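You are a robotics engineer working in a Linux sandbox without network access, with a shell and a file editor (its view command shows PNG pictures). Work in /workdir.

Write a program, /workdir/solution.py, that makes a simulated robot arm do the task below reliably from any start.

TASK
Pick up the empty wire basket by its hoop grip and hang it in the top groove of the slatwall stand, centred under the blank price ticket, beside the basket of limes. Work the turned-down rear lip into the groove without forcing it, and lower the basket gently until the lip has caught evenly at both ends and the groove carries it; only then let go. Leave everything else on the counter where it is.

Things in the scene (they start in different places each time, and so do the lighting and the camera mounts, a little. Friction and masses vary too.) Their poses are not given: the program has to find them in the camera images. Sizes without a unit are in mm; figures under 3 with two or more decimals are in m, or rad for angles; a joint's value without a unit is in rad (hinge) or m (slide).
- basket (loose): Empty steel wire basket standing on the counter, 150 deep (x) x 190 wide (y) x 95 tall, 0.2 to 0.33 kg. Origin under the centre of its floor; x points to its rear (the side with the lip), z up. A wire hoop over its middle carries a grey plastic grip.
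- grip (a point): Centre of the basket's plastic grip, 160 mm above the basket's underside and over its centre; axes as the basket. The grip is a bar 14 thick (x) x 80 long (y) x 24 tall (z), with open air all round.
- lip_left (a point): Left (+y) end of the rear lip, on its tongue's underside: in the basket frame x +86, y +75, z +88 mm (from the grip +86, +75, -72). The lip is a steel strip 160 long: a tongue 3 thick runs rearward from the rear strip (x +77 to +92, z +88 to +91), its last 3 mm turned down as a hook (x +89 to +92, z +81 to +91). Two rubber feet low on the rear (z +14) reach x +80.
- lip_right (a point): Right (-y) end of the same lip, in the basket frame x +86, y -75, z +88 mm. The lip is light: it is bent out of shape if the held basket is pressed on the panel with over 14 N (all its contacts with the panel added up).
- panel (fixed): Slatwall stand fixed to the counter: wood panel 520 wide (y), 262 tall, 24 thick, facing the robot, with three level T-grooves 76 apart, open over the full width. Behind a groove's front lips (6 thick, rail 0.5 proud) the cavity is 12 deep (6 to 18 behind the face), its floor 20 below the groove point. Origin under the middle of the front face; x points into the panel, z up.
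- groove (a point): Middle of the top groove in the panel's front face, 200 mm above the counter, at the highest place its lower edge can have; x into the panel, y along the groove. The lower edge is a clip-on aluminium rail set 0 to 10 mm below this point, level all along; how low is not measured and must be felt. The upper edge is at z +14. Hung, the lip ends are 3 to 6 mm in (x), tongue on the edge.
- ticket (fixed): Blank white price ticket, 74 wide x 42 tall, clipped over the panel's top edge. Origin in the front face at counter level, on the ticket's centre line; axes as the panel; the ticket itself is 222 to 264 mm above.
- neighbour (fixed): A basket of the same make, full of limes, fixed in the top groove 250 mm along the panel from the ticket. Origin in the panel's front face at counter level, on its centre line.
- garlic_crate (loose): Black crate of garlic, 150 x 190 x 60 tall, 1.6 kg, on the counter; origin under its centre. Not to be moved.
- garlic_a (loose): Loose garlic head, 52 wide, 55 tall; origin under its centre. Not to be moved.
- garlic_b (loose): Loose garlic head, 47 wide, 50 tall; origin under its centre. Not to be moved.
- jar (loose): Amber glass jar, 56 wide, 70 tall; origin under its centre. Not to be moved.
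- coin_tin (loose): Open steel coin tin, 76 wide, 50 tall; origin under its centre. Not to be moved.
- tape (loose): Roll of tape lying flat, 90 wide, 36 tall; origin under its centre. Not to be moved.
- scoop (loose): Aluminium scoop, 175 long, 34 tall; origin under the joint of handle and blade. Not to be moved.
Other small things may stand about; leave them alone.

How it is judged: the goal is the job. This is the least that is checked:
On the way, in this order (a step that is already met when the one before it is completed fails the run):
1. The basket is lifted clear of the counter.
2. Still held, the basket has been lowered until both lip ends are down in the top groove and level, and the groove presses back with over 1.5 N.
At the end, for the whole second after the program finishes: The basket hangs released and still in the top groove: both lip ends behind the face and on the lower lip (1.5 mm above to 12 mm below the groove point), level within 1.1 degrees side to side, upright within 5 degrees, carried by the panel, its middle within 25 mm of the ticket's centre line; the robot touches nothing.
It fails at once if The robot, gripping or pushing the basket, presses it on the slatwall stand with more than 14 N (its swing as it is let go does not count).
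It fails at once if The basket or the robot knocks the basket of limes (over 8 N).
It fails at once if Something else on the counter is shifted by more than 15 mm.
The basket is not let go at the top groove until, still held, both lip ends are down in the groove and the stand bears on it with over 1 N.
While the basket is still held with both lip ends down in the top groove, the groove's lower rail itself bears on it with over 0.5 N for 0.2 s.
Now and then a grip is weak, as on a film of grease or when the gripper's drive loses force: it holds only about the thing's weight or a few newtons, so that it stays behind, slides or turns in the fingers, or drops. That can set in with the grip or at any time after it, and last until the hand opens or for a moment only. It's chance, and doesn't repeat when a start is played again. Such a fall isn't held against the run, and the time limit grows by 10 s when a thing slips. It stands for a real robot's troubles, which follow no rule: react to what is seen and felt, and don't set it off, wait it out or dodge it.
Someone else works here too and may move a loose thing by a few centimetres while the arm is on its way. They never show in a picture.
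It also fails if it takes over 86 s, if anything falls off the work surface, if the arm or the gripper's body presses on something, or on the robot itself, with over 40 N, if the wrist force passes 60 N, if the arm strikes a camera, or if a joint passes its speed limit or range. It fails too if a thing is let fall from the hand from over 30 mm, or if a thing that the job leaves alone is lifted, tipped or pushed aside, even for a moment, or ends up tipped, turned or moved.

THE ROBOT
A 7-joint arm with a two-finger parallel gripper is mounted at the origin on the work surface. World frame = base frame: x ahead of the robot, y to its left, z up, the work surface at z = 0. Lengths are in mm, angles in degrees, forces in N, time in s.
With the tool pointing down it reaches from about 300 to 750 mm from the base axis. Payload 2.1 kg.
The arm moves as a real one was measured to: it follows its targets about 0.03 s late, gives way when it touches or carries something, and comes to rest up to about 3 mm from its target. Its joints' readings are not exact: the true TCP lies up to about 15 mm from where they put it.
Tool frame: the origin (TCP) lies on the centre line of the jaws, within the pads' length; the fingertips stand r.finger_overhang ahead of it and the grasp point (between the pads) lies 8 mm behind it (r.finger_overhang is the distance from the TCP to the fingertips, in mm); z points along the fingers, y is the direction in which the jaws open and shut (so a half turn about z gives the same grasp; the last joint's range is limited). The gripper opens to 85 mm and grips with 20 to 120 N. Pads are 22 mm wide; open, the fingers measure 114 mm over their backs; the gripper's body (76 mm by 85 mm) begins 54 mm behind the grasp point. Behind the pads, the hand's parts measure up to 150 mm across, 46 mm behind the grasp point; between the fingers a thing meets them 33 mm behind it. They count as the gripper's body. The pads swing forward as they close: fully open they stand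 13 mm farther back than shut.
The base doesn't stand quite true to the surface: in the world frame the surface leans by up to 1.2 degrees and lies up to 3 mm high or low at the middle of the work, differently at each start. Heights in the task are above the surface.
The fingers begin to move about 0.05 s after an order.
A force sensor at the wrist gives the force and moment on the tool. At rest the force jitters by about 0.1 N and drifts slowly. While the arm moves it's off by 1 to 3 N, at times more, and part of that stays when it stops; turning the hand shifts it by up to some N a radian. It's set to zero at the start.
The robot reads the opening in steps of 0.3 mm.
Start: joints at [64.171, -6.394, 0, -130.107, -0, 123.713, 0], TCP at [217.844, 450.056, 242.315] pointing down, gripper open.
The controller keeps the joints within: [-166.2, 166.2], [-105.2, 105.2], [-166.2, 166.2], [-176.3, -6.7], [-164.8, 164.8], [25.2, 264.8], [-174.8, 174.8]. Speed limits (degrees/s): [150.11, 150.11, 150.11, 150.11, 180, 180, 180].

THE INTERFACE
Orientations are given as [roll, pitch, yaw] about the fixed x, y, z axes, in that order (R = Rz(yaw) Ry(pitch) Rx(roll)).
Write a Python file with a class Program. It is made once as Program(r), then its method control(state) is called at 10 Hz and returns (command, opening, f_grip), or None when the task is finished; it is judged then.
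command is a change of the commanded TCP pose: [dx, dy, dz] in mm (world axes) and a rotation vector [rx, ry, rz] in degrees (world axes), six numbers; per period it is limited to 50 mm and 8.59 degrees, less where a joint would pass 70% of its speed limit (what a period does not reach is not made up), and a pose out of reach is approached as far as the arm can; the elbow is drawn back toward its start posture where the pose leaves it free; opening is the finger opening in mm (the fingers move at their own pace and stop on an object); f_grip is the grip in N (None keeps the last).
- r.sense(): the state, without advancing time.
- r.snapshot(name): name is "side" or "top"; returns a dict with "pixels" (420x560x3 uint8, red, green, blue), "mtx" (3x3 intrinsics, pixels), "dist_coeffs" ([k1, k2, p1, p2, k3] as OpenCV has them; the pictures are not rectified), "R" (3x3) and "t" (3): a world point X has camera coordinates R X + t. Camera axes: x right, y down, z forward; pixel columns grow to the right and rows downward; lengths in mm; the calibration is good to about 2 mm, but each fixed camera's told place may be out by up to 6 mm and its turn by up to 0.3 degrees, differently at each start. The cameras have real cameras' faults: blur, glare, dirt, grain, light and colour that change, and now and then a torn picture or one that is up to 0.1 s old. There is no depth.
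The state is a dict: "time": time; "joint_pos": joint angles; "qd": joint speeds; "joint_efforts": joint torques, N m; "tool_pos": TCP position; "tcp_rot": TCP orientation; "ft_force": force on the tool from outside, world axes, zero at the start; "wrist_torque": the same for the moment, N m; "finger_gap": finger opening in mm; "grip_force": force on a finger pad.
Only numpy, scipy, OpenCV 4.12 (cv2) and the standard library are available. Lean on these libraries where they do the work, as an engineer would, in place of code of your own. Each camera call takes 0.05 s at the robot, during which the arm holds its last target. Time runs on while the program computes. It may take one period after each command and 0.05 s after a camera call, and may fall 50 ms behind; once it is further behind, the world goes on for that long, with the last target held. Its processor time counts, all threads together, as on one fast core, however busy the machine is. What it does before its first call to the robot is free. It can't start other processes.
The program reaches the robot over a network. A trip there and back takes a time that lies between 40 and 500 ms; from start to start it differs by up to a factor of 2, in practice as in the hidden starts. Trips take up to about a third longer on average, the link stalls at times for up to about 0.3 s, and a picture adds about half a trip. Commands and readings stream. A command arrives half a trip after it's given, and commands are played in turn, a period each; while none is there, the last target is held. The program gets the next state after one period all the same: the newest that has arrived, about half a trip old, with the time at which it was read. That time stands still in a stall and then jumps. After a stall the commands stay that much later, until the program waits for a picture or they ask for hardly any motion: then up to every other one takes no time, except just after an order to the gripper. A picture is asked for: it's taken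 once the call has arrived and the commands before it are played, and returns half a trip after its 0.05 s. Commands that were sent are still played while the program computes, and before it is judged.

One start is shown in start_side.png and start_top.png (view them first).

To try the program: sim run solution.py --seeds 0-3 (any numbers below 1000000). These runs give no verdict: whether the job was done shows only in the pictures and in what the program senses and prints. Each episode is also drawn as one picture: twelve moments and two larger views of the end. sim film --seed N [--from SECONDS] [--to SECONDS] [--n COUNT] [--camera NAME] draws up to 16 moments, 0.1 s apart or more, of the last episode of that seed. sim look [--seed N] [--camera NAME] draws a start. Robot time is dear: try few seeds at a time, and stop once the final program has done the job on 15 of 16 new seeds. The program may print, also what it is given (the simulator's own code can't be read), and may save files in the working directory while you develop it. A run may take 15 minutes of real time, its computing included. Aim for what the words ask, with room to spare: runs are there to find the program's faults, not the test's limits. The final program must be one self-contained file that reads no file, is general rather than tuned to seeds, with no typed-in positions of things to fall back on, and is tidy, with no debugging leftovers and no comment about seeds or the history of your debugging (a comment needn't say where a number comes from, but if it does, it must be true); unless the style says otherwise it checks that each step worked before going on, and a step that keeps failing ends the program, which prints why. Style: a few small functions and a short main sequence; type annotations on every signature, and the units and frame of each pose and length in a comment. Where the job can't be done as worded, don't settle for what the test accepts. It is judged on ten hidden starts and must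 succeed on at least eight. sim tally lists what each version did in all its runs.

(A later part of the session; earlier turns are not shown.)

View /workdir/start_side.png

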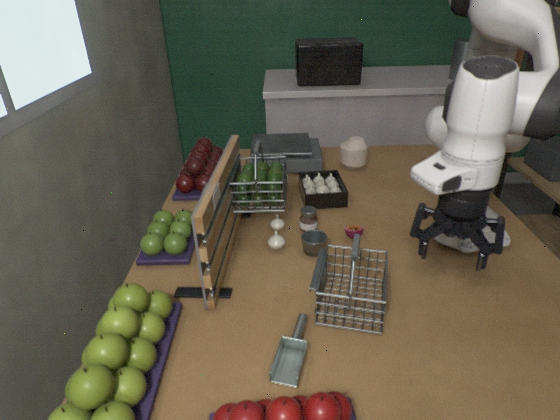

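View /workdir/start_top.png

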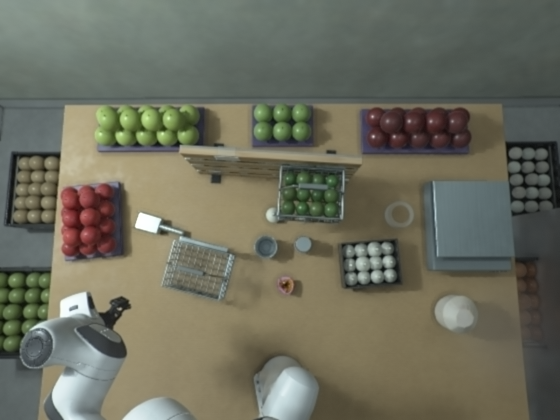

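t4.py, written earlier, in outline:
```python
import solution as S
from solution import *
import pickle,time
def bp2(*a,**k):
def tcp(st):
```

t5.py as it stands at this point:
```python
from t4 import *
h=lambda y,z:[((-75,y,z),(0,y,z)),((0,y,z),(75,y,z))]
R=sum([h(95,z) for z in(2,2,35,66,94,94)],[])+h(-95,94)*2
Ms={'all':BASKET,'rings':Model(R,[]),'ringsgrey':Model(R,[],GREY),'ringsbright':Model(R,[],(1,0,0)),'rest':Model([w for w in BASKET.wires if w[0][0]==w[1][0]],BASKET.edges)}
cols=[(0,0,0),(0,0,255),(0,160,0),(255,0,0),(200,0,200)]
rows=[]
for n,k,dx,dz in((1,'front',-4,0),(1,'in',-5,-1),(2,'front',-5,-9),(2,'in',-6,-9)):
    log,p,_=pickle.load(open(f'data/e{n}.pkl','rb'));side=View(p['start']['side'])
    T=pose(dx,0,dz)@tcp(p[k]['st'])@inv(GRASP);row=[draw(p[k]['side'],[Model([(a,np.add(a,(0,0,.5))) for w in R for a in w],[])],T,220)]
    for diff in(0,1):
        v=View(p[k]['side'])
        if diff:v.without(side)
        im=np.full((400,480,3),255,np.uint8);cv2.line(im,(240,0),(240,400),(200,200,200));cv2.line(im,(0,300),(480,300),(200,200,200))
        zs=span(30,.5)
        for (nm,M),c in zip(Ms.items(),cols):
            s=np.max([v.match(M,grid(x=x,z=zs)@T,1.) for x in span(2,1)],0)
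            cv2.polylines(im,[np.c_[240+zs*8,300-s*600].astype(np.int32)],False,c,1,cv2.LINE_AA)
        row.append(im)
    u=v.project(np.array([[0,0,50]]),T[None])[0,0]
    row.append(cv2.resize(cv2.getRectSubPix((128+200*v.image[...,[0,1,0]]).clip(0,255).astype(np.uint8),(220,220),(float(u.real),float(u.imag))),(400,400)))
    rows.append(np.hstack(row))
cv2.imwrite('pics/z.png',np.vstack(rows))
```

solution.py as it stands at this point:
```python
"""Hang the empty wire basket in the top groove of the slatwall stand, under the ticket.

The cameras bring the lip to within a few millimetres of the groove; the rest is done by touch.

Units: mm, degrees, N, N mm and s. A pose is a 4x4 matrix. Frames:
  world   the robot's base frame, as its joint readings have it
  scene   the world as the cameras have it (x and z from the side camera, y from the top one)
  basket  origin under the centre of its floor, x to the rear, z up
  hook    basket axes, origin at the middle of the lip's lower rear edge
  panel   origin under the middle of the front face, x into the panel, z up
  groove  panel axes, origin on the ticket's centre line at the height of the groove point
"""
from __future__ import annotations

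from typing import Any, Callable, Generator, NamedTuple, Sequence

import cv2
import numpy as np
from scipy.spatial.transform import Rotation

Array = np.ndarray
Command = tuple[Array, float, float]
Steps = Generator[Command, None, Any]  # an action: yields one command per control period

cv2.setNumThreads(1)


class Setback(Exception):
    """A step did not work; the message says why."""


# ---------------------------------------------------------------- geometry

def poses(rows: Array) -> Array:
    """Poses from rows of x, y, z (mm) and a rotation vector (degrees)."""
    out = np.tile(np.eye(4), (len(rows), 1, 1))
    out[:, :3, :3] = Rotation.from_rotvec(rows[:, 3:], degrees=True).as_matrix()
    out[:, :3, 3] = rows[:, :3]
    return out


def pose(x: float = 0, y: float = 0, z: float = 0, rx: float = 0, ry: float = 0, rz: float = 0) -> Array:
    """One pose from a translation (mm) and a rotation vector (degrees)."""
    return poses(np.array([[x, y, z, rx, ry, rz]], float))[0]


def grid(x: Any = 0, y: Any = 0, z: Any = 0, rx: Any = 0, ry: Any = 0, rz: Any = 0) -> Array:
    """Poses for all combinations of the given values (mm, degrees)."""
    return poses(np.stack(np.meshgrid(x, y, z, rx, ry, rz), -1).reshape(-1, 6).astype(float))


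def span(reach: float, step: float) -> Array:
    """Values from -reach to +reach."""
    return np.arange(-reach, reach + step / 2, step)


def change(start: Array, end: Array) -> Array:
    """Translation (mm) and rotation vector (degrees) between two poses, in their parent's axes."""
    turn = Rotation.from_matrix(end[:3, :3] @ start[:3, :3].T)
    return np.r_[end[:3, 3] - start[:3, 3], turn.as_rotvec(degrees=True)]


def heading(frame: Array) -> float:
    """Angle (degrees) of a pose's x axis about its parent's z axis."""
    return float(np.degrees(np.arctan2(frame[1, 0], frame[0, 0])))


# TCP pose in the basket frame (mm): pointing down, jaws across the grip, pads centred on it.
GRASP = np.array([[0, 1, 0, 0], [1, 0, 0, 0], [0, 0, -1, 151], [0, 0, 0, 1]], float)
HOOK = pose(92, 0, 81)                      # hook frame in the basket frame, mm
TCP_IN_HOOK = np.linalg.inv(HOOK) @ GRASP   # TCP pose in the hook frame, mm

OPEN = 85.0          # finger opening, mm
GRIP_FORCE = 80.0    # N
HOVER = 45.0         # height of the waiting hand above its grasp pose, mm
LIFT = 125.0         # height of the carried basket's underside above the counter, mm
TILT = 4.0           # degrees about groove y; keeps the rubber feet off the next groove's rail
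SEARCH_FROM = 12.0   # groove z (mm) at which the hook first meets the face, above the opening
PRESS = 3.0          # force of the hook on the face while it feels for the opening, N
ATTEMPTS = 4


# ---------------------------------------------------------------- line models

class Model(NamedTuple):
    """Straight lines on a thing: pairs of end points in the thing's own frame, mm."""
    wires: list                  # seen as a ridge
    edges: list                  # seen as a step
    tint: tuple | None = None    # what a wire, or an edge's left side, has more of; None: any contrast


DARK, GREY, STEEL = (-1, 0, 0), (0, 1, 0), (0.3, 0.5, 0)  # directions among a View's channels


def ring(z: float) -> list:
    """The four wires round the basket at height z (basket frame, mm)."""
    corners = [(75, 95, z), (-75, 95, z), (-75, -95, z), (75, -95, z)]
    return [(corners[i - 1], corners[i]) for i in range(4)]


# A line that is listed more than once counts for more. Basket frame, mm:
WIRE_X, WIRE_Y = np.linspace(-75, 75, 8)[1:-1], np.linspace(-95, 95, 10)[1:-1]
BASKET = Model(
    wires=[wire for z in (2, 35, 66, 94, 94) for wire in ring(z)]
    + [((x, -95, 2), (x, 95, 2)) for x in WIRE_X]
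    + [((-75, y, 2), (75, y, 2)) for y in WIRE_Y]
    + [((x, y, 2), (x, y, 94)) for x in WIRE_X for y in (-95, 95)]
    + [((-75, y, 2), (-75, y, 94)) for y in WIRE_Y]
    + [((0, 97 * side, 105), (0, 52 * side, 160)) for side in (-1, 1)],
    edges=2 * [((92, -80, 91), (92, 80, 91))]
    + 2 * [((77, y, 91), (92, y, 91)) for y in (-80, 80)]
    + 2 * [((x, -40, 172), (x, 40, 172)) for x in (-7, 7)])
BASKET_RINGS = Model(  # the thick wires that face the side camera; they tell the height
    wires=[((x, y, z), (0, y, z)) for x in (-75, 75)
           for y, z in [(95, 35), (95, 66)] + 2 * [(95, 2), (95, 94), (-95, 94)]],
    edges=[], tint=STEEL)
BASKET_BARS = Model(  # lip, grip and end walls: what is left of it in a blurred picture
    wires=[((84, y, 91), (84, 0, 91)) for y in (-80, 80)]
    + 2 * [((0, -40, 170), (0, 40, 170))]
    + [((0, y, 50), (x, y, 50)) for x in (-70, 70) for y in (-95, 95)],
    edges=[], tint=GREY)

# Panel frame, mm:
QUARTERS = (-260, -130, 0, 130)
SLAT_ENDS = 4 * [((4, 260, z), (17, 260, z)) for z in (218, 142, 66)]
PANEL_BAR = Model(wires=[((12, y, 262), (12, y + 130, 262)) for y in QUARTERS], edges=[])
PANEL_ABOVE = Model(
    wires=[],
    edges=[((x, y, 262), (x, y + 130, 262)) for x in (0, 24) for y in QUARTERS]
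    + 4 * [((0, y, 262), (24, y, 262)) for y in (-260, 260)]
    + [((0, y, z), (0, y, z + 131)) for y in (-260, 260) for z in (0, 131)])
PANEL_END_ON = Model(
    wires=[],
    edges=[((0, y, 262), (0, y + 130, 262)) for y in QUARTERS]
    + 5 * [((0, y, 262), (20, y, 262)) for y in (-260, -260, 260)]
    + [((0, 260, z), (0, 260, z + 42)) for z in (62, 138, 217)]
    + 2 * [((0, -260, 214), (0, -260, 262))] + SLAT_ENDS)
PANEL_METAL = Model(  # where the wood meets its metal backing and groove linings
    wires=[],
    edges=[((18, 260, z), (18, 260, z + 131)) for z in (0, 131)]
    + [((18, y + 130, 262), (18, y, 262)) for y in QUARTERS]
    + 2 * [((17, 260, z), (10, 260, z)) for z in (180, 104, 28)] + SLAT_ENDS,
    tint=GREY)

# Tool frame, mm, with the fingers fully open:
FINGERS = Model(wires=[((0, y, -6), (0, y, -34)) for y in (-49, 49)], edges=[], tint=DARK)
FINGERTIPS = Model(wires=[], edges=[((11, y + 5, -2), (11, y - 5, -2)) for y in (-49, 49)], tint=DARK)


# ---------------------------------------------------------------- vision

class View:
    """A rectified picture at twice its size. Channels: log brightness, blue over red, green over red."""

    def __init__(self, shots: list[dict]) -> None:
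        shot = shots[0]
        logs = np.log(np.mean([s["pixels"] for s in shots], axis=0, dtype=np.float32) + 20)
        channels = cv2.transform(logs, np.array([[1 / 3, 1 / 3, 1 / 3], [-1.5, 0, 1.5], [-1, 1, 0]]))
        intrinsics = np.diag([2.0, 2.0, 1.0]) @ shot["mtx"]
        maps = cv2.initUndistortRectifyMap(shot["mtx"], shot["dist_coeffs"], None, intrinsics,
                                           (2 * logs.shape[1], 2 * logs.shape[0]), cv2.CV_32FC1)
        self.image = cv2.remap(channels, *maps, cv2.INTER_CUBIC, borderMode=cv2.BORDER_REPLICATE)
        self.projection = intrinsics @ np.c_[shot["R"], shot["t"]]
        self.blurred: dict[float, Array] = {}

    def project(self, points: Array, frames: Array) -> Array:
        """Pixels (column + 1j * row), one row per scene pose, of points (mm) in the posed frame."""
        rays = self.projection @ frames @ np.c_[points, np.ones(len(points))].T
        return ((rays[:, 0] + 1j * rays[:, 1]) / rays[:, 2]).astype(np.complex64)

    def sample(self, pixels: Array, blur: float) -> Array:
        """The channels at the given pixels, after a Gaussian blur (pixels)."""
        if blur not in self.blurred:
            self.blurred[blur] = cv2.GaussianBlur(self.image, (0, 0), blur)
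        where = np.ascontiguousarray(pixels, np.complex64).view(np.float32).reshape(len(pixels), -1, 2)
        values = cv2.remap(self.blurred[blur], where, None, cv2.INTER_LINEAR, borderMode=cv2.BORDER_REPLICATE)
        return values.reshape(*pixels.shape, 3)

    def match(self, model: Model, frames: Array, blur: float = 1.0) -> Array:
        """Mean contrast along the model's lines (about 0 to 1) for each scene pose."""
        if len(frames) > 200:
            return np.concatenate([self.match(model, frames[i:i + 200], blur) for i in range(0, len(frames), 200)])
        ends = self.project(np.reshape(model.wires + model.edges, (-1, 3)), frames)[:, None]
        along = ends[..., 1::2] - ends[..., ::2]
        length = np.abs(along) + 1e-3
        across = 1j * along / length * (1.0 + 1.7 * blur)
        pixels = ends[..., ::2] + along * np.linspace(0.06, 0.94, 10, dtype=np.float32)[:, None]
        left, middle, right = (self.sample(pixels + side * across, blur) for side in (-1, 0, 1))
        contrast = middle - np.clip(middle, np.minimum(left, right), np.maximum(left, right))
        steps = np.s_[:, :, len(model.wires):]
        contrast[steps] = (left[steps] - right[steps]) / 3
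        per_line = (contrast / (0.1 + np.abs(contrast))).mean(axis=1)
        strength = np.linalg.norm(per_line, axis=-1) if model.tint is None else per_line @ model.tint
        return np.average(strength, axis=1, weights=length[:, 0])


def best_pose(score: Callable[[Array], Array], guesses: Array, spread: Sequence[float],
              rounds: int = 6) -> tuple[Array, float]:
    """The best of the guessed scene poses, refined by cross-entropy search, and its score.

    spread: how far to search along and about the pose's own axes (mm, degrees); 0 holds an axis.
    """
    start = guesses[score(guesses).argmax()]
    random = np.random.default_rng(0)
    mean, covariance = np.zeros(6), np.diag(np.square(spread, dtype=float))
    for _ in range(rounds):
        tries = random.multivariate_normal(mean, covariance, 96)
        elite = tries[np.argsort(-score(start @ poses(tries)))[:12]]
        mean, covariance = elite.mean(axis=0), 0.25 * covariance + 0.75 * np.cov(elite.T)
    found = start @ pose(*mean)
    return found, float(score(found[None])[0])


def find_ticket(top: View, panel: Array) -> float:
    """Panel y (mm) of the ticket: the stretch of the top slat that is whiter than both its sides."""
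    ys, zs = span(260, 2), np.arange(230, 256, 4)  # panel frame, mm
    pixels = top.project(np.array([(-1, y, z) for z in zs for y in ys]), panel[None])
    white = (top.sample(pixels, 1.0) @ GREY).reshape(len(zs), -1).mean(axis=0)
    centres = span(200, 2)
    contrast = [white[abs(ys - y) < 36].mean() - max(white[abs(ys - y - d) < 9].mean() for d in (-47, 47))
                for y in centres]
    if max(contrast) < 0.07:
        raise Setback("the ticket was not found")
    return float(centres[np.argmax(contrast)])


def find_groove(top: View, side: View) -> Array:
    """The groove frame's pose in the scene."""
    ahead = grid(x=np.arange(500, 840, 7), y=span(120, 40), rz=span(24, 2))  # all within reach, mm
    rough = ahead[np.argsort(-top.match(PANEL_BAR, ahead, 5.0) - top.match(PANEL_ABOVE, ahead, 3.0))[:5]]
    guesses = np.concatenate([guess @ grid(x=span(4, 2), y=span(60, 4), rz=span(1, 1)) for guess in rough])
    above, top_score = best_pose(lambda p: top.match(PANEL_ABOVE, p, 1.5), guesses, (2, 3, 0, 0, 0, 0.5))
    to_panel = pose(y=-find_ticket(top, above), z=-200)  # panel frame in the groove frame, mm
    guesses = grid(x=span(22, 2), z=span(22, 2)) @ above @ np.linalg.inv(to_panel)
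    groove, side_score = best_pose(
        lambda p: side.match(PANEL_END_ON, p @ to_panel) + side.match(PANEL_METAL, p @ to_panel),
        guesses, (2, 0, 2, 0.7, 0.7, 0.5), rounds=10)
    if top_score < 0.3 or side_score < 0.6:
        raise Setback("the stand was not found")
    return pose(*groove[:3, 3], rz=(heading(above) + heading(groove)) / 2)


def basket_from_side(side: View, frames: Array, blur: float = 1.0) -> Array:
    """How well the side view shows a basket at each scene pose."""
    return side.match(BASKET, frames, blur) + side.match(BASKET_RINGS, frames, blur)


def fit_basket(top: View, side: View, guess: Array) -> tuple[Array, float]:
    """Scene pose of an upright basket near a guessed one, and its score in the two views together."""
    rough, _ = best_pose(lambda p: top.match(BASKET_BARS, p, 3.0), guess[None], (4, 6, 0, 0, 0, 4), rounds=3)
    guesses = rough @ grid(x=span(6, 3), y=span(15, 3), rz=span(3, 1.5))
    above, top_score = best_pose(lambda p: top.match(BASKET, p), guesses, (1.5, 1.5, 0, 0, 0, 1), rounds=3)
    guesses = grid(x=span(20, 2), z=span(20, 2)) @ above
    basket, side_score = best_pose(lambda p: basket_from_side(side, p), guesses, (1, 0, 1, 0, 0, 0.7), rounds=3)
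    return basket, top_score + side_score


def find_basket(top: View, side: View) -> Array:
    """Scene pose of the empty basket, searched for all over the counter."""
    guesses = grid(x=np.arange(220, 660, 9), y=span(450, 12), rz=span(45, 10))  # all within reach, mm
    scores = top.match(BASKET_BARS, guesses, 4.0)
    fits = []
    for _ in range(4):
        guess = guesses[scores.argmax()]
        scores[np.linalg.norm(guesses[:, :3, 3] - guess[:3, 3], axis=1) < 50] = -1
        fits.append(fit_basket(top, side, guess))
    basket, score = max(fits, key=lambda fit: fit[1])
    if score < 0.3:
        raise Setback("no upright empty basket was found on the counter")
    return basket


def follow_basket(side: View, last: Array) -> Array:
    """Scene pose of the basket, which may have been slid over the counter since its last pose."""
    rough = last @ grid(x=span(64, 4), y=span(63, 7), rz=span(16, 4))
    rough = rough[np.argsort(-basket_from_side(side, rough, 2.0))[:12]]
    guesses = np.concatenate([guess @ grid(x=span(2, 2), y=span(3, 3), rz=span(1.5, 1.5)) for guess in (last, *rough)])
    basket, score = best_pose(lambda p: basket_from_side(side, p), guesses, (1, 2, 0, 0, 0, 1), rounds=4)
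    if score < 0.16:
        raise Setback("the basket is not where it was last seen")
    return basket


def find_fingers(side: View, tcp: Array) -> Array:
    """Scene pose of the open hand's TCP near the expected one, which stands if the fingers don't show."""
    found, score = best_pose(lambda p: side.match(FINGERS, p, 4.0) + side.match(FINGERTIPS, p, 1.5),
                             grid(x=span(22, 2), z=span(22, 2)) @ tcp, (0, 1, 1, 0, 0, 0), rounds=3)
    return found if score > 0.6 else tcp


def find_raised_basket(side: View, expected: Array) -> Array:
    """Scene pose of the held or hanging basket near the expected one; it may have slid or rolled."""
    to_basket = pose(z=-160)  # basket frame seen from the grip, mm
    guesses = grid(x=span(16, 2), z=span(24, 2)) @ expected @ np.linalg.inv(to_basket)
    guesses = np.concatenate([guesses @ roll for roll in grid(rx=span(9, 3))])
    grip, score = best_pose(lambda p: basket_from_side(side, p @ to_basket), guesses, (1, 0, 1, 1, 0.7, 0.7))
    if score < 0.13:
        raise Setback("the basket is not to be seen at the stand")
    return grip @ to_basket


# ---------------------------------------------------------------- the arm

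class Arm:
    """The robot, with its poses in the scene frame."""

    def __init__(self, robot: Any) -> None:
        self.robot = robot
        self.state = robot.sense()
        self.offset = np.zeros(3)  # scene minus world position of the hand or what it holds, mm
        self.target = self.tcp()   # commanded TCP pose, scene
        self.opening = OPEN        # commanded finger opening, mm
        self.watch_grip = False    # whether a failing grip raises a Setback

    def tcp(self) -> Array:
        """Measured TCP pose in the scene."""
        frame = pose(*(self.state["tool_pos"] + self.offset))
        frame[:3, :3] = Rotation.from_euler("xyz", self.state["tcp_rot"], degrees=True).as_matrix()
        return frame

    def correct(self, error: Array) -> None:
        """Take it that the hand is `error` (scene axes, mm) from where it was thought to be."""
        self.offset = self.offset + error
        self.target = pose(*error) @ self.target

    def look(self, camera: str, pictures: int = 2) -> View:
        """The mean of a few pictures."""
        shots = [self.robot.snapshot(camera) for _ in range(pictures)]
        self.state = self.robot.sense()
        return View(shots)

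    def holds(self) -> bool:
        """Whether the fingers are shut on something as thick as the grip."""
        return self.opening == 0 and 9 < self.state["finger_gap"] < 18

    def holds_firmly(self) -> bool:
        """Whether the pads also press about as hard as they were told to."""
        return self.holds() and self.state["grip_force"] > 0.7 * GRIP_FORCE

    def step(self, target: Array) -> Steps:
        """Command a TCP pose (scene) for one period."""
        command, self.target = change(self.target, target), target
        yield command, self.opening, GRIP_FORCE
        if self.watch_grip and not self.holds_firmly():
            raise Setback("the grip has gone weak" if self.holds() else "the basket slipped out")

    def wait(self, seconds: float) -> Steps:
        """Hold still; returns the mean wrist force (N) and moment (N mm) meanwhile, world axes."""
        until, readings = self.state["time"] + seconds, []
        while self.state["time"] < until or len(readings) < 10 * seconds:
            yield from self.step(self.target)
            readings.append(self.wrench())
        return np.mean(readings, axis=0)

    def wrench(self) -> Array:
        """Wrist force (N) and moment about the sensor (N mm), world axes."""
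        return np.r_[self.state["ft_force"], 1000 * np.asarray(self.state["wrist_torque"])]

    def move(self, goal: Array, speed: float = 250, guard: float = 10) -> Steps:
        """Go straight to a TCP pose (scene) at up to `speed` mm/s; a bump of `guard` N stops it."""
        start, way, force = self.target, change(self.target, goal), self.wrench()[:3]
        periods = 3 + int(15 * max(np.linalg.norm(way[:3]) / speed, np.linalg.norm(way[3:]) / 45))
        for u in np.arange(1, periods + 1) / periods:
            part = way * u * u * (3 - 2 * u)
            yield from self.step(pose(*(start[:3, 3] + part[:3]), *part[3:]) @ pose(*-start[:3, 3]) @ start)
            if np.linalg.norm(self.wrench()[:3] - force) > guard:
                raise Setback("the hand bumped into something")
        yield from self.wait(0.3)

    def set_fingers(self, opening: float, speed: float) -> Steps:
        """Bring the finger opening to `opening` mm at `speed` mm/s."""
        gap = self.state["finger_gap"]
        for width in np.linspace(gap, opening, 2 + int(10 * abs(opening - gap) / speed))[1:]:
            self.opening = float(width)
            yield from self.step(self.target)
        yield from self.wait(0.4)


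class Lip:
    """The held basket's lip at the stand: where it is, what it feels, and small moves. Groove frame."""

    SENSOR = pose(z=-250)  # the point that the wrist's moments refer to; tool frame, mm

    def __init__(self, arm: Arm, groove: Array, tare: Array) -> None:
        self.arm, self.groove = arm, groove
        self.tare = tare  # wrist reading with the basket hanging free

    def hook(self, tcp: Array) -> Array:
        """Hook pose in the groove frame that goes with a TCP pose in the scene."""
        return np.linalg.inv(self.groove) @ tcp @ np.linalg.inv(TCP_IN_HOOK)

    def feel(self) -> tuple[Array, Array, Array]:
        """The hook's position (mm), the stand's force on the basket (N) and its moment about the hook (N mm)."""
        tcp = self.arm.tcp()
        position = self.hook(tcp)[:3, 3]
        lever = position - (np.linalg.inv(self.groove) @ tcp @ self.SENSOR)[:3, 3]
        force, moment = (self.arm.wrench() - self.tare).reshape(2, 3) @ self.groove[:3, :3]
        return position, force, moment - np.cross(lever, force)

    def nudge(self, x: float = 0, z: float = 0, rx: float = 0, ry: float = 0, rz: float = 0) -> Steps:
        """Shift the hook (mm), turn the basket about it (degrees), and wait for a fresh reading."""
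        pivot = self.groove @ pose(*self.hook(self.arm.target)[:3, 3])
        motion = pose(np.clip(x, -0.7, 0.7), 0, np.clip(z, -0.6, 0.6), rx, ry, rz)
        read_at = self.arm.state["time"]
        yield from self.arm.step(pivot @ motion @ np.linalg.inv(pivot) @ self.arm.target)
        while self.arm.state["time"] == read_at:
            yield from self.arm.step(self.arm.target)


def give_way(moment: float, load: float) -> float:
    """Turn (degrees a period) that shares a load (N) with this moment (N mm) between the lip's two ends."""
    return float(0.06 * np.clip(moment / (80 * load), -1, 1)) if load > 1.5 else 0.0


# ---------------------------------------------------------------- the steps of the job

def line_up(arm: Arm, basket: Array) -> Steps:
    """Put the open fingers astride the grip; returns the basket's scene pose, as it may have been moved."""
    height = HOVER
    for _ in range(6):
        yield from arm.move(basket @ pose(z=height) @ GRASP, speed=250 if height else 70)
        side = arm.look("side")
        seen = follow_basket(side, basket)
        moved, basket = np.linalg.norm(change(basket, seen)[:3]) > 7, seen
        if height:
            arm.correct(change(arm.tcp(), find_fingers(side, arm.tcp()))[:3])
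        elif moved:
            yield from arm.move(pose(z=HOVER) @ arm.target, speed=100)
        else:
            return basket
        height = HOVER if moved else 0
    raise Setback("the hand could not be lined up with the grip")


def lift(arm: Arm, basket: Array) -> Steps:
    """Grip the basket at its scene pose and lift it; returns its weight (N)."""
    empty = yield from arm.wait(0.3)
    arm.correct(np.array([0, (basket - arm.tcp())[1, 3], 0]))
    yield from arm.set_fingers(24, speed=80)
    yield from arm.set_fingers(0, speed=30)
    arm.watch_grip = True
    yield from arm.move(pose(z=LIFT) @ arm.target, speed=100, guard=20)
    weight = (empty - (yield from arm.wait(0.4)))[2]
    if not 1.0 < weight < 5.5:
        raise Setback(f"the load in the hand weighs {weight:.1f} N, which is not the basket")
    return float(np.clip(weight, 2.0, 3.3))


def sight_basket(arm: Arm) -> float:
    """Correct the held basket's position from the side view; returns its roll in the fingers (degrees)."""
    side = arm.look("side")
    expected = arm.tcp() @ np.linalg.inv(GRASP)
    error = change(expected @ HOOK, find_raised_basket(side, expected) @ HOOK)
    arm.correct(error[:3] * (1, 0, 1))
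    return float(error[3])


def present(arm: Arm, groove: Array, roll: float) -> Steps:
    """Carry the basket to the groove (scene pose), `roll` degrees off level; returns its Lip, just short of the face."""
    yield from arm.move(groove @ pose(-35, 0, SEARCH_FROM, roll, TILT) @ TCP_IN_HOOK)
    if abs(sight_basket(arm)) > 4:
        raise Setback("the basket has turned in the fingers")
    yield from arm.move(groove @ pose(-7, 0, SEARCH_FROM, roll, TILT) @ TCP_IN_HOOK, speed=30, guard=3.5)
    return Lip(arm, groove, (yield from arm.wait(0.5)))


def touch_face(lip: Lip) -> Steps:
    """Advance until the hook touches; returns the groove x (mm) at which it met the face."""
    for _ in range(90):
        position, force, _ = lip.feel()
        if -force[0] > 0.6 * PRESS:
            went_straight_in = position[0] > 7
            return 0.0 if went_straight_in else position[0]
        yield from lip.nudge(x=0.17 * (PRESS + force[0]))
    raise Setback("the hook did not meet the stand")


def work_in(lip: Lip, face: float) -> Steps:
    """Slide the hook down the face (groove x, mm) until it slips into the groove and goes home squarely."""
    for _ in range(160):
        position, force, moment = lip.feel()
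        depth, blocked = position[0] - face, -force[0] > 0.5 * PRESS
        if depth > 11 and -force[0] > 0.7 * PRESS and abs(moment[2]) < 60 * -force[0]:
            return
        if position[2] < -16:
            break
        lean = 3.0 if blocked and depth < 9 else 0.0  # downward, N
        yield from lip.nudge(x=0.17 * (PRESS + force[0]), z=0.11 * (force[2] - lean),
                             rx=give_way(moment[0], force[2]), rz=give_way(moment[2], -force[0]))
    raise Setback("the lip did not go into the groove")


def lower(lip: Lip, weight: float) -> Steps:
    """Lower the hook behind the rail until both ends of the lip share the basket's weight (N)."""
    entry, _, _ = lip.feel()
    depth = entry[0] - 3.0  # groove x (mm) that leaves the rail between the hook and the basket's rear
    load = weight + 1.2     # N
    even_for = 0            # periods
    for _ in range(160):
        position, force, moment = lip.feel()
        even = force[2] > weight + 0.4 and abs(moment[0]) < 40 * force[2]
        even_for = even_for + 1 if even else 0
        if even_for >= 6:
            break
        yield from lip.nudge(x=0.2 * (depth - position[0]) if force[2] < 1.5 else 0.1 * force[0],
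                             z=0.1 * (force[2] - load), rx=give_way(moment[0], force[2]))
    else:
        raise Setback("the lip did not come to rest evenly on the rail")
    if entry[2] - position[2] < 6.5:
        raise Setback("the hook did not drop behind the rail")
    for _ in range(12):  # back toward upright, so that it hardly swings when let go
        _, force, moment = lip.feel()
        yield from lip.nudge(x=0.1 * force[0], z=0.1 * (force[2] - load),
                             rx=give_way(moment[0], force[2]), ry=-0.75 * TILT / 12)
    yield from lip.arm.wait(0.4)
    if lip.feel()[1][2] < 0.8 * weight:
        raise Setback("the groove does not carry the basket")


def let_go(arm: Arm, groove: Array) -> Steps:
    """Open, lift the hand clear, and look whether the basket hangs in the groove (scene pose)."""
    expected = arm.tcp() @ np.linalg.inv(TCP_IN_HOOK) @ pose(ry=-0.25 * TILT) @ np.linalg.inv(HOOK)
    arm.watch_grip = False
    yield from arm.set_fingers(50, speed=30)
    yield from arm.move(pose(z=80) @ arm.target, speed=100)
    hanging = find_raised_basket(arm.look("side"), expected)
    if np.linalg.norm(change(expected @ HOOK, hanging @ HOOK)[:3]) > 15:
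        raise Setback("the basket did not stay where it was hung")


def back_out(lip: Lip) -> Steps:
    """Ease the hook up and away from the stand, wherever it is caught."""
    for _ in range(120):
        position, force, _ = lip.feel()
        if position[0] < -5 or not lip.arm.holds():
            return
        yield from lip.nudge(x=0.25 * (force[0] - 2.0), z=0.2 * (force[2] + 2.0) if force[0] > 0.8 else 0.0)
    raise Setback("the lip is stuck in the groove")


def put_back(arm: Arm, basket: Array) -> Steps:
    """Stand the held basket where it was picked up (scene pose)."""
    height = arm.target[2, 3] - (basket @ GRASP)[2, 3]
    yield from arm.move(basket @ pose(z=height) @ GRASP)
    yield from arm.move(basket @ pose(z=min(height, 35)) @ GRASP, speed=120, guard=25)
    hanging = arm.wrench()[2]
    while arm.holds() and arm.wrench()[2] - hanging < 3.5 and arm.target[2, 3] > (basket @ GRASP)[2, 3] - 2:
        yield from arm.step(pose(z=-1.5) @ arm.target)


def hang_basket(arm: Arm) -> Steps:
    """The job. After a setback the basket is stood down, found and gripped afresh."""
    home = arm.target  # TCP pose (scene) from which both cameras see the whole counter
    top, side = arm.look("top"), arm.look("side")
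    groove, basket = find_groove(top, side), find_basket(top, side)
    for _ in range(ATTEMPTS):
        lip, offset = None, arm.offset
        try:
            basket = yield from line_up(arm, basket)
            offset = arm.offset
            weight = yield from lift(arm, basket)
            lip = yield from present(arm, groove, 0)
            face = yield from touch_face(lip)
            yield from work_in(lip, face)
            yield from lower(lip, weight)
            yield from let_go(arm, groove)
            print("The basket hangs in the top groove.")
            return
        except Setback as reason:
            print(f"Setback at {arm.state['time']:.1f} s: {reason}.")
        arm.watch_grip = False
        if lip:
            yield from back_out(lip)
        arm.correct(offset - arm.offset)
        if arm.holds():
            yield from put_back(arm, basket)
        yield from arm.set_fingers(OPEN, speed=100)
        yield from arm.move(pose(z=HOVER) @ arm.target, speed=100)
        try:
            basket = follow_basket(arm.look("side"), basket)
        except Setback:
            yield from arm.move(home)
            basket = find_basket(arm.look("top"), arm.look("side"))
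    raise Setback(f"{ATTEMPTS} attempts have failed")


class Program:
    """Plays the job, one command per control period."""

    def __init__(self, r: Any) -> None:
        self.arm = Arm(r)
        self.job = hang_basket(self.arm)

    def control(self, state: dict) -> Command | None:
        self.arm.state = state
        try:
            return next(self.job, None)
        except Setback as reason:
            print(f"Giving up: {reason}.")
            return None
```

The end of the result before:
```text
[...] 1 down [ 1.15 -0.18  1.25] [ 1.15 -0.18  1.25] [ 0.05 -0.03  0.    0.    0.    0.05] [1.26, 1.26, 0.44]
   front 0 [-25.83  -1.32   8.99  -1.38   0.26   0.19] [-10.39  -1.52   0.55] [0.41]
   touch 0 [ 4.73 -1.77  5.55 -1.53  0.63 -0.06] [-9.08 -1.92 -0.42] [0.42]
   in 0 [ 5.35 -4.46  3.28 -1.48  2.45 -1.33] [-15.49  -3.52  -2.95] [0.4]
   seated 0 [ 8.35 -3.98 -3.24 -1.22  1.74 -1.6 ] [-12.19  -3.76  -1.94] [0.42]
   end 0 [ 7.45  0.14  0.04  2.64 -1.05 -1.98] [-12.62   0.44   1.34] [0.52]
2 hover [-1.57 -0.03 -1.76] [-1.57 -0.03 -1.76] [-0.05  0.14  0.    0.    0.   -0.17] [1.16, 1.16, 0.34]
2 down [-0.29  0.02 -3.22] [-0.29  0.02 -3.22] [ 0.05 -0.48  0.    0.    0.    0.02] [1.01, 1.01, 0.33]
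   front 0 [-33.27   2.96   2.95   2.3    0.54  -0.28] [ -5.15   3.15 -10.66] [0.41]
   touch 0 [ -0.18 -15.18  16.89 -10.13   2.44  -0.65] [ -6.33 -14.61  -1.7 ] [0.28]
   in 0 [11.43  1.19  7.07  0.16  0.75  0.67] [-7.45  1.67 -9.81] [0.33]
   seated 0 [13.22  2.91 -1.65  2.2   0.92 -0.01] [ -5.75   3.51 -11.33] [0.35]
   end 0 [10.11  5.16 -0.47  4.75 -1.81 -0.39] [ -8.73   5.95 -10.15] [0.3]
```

```bash
cd /workdir; cat > t5.py <<'E'
from t4 import *
up=lambda y:[((x,y,2),(x,y,94)) for x in WIRE_X]
Gs={'near':(up(95),[]),'far':(up(-95),[]),'floor':([((x,-95,2),(x,95,2)) for x in WIRE_X],[]),'hoop':([((0,97,105),(0,52,160))],[]),
 'front':([((-75,-95,z),(-75,95,z)) for z in (2,35,66,94)],[]),'lip':([],[((92,-80,91),(92,80,91))])}
rows=[]
for n,k,dx,dz in((1,'front',-4.5,1),(1,'touch',-4.5,0),(1,'seated',-6,0),(2,'front',-5,-8),(2,'touch',-6,-9),(2,'in',-6,-9)):
    log,p,_=pickle.load(open(f'data/e{n}.pkl','rb'));v=View(p[k]['side'])
    T=pose(dx,0,dz)@tcp(p[k]['st'])@inv(GRASP);row=[cv2.resize(draw(p[k]['side'],[Model(up(95)+Gs['hoop'][0],[])],T,160),(280,280))]
    for nm,(w,e) in Gs.items():
        im=np.full((280,250,3),255,np.uint8);cv2.line(im,(125,0),(125,280),(200,200,200));cv2.line(im,(0,140),(250,140),(200,200,200));cv2.putText(im,nm,(5,15),0,.5,(0,0,0))
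        xs=span(20,.5)
        for t,c in((None,(0,0,0)),((1,0,0),(255,0,0)),(GREY,(0,160,0))):
            s=v.match(Model(w,e,t),grid(x=xs)@T)
            cv2.polylines(im,[np.c_[125+xs*6,140-s*220].astype(np.int32)],False,c,1,cv2.LINE_AA)
        row.append(im)
    rows.append(np.hstack(row))
cv2.imwrite('pics/z.png',np.vstack(rows))
E
python3 t5.py
```

View /workdir/pics/z.png

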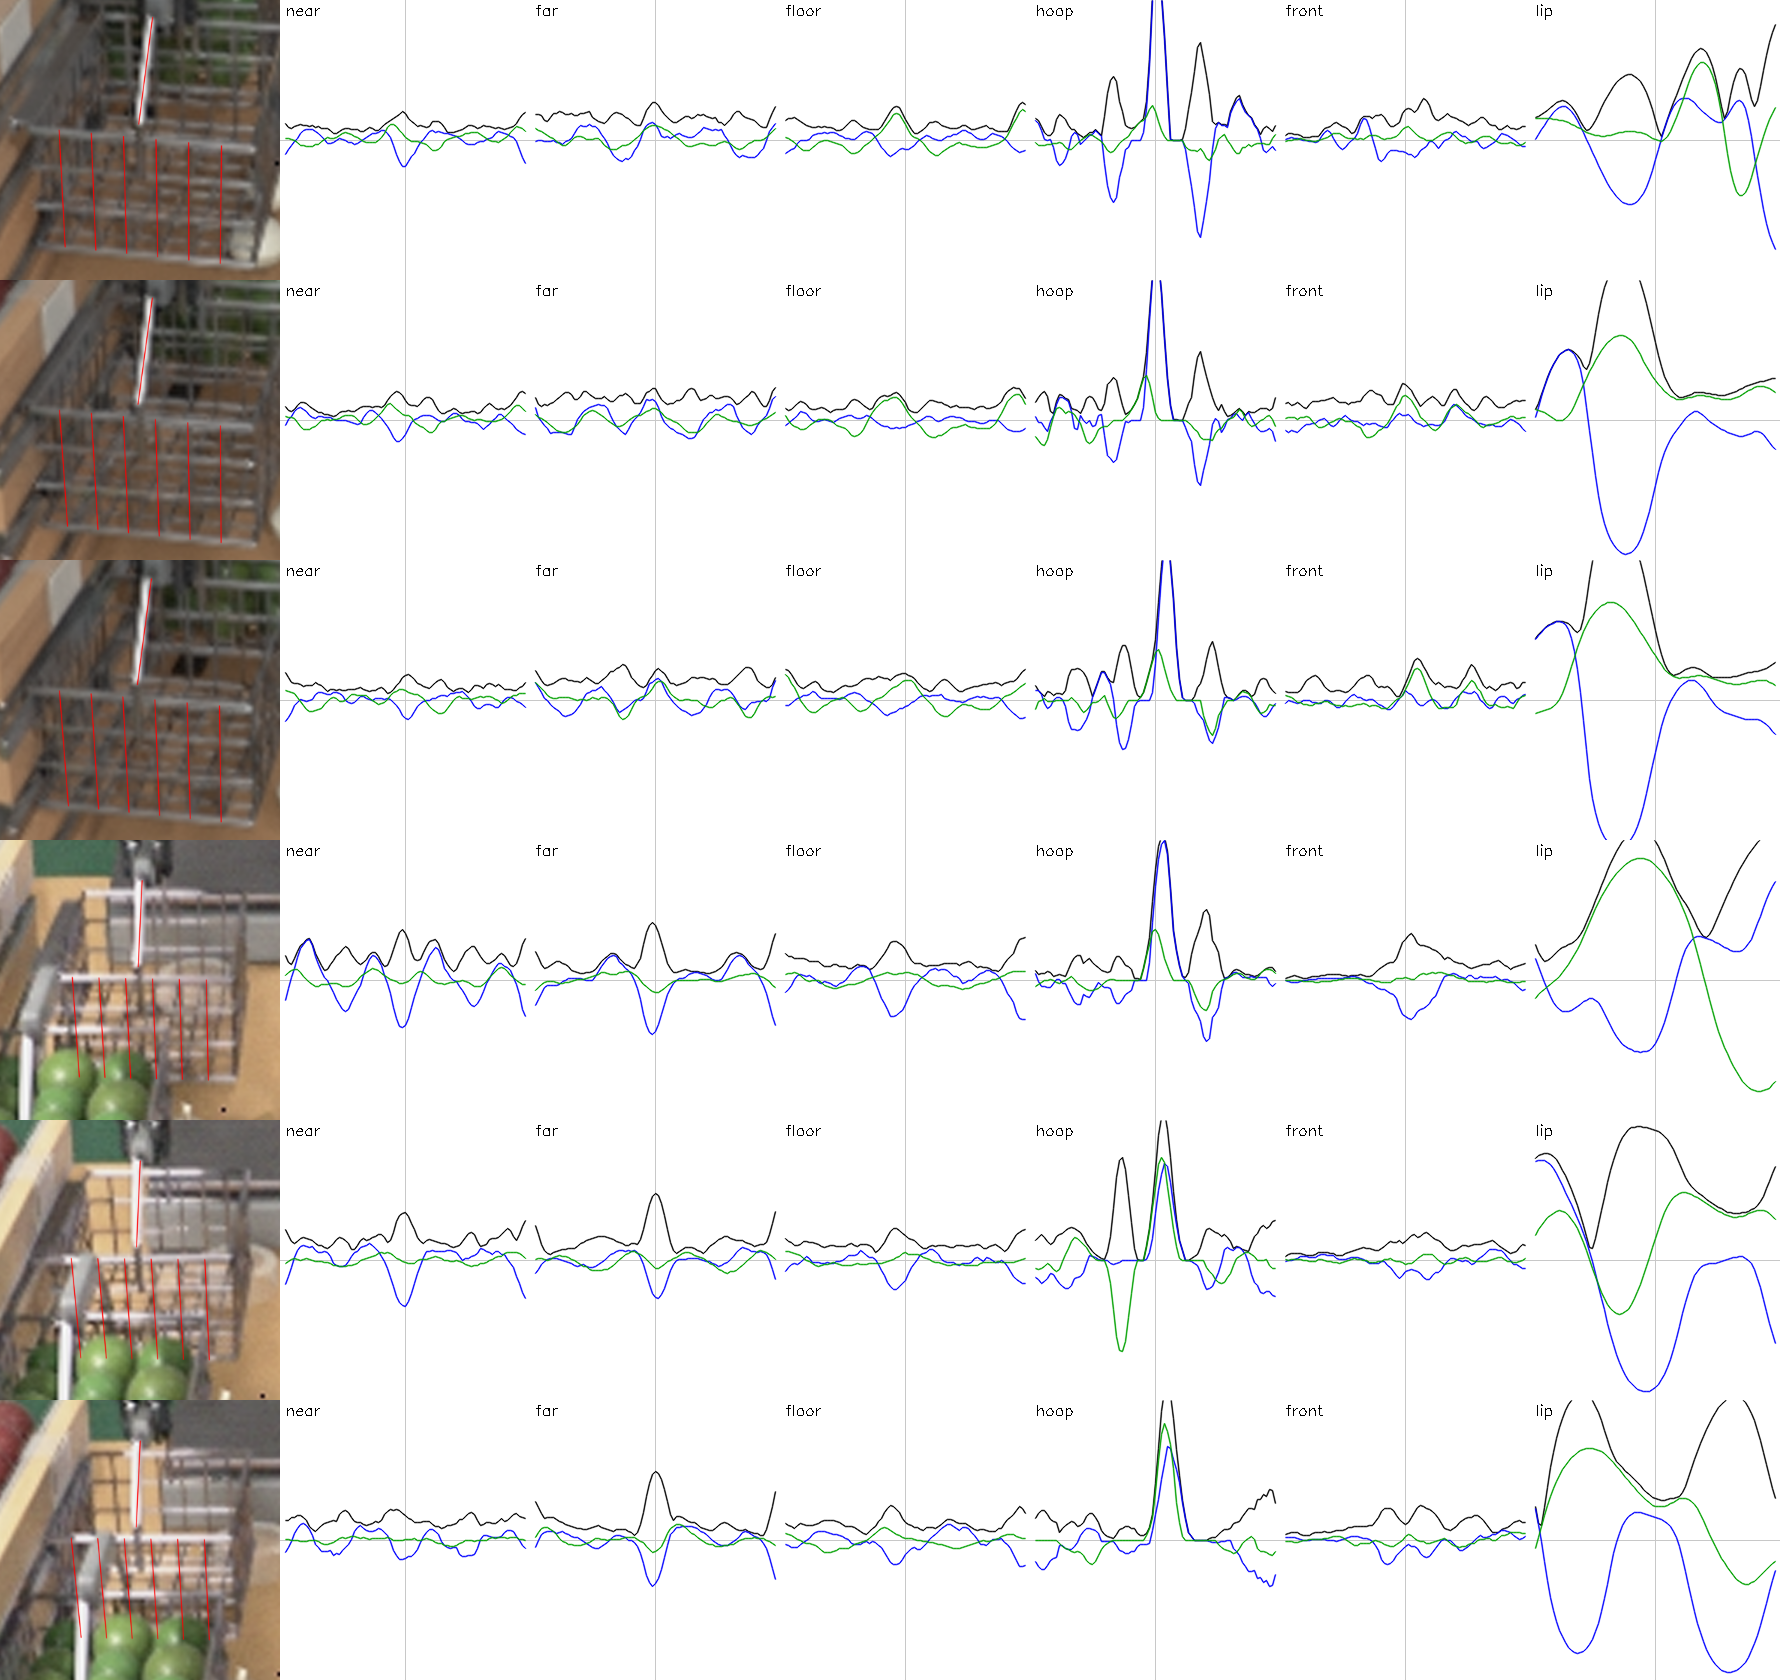

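```bash
cd /workdir; python3 - <<'E'
s=open('solution.py').read()
s=s.replace("BASKET_RINGS = Model(  # the thick wires that face the side camera; they tell the height","BASKET_FRAME = Model(  # the thick wires that face the side camera: rings and the hoop's leg")
s=s.replace("(95, 94), (-95, 94)]],\n","(95, 94), (-95, 94)]]\n    + 6 * [((0, 97, 105), (0, 52, 160))],\n")
s=s.replace("side.match(BASKET, frames, blur) + side.match(BASKET_RINGS, frames, blur)","side.match(BASKET._replace(edges=[]), frames, blur) + side.match(BASKET_FRAME, frames, blur)")
s=s.replace("grid(rx=span(9, 3))","grid(rx=span(8, 2))").replace("grid(x=span(16, 2), z=span(24, 2))","grid(x=span(14, 2), z=span(24, 1.5))")
open('solution.py','w').write(s)
E
python3 t4.py | grep -v -E "hover|down"
```

```text
0 [707.89 106.68 200.3   -6.59] [343.01 304.11  10.7   12.39] [-0.02 -0.13  0.03] [3.81 0.09 2.37] [0.41 0.46 0.33] 
    [0.53, 1.0, 0.29, 0.24, 0.46, 0.2, 0.14, 0.18, 0.14, 0.14, 0.17, 0.14, 0.06, 0.04, 0.46, 0.85]
1 [677.94 169.05 201.05   6.2 ] [ 358.39 -294.61    7.41  -12.11] [ 0.1  -0.04  0.09] [ 0.28 -0.14  2.53] [0.33 0.36 0.23] 
    [0.6, 1.1, 0.26, 0.19, 0.43, 0.22, 0.11, 0.19, 0.13, 0.07, 0.05, 0.12, 0.14, 0.33, 0.42, 1.13]
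2 [696.64 104.96 198.31  -6.07] [369.1  289.75   3.35  15.84] [-0.14 -0.2  -0.13] [ 8.03 -0.01 -1.06] [0.29 0.38 0.27] 
    [0.58, 1.07, 0.31, 0.2, 0.4, 0.21, 0.13, 0.19, 0.19, 0.07, 0.06, 0.16, 0.18, 0.2, 0.39, 0.66]
3 [720.77 132.67 199.08  -5.64] [371.85 315.09  10.57  16.34] [-1.61 -0.79 -1.05] [7.95 0.03 6.22] [0.29 0.36 0.26] 
    [0.57, 1.06, 0.24, 0.25, 0.38, 0.21, 0.16, 0.23, 0.15, 0.12, 0.19, 0.17, 0.12, 0.16, 0.37, 0.76]
4 [667.17 100.58 203.04   0.73] [ 360.6  -284.39   -4.12   -7.22] [-0.01 -0.35 -0.01] [ 4.4  -0.19  2.73] [0.28 0.33 0.23] 
    [0.56, 1.17, 0.26, 0.22, 0.62, 0.14, 0.19, 0.22, 0.19, 0.16, 0.36, 0.14, 0.1, 0.06, 0.62, 0.61]
5 [ 695.13 -104.08  195.97   -3.45] [ 359.2  -280.23   -5.67   -3.88] [ 0.05  0.05 -0.03] [-1.2  -0.39  1.31] [0.28 0.34 0.24] 
    [0.57, 1.09, 0.25, 0.16, 0.44, 0.22, 0.1, 0.2, 0.16, 0.1, 0.2, 0.17, 0.15, 0.14, 0.43, 0.93]
6 [ 687.54 -138.81  202.15   -1.58] [374.33 305.16   5.24 -15.66] [ 0.06 -0.08  0.11] [-0.67  0.33  0.18] [0.29 0.35 0.26] 
    [0.57, 1.1, 0.36, 0.19, 0.54, 0.2, 0.18, 0.12, 0.18, 0.1, 0.19, 0.11, 0.04, 0.04, 0.54, 0.96]
7 [702.57 157.37 204.47  -3.34] [355.61 289.35   4.37  17.1 ] [-0.12 -0.03 -0.09] [5.54 0.22 5.33] [0.29 0.36 0.28] 
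    [0.55, 1.0, 0.29, 0.24, 0.42, 0.2, 0.17, 0.18, 0.21, 0.14, 0.23, 0.17, 0.07, 0.05, 0.42, 0.65]
   front 0 [-12.48  12.39  30.46   6.08   1.14   1.02] [ 4.04 10.5  19.86] [0.17]
   touch 0 [ 7.2   6.45 -2.59  2.33  0.09  0.56] [ 5.12  4.36 -3.35] [0.14]
   in 0 [26.3  -7.66  6.45 -4.06  1.34 -1.62] [-16.29  -7.26   6.11] [0.15]
   seated 0 [22.71  2.04 -9.18  1.43  1.56 -0.39] [-16.29   2.16  20.13] [0.13]
   end 0 [0.13]
   front 0 [-20.11  -0.81   9.16  -1.17   0.49  -0.26] [-4.65 -1.67  0.72] [0.48]
   touch 0 [ 7.03 -2.79  4.88 -1.58  1.35 -1.08] [-6.91 -3.2  -1.08] [0.45]
   in 0 [14.63 -1.36  5.25 -1.33  1.53 -0.22] [-5.91 -1.51 -0.98] [0.46]
   seated 0 [16.09 -0.31 -0.84 -1.26  0.6   0.16] [-4.08 -1.    0.46] [0.45]
   end 0 [10.19  2.83  2.03  2.44 -1.96 -0.44] [-9.58  2.79  3.32] [0.51]
   front 0 [-32.57  -2.97   6.86  -2.12   0.51  -0.25] [-4.8  -2.82 -6.75] [0.42]
   touch 0 [ 1.4  -8.61 15.42 -6.72  1.3   0.5 ] [-4.35 -8.15 -3.17] [0.35]
   in 0 [14.44 -3.54  9.05 -2.58  1.26  0.03] [-4.72 -3.23 -7.83] [0.39]
   seated 0 [13.8   3.07 -2.69  2.3   1.56 -0.08] [ -5.17   3.63 -12.38] [0.41]
   end 0 [10.36  4.78 -1.23  4.68 -1.47 -0.56] [ -8.49   5.55 -10.92] [0.38]
```

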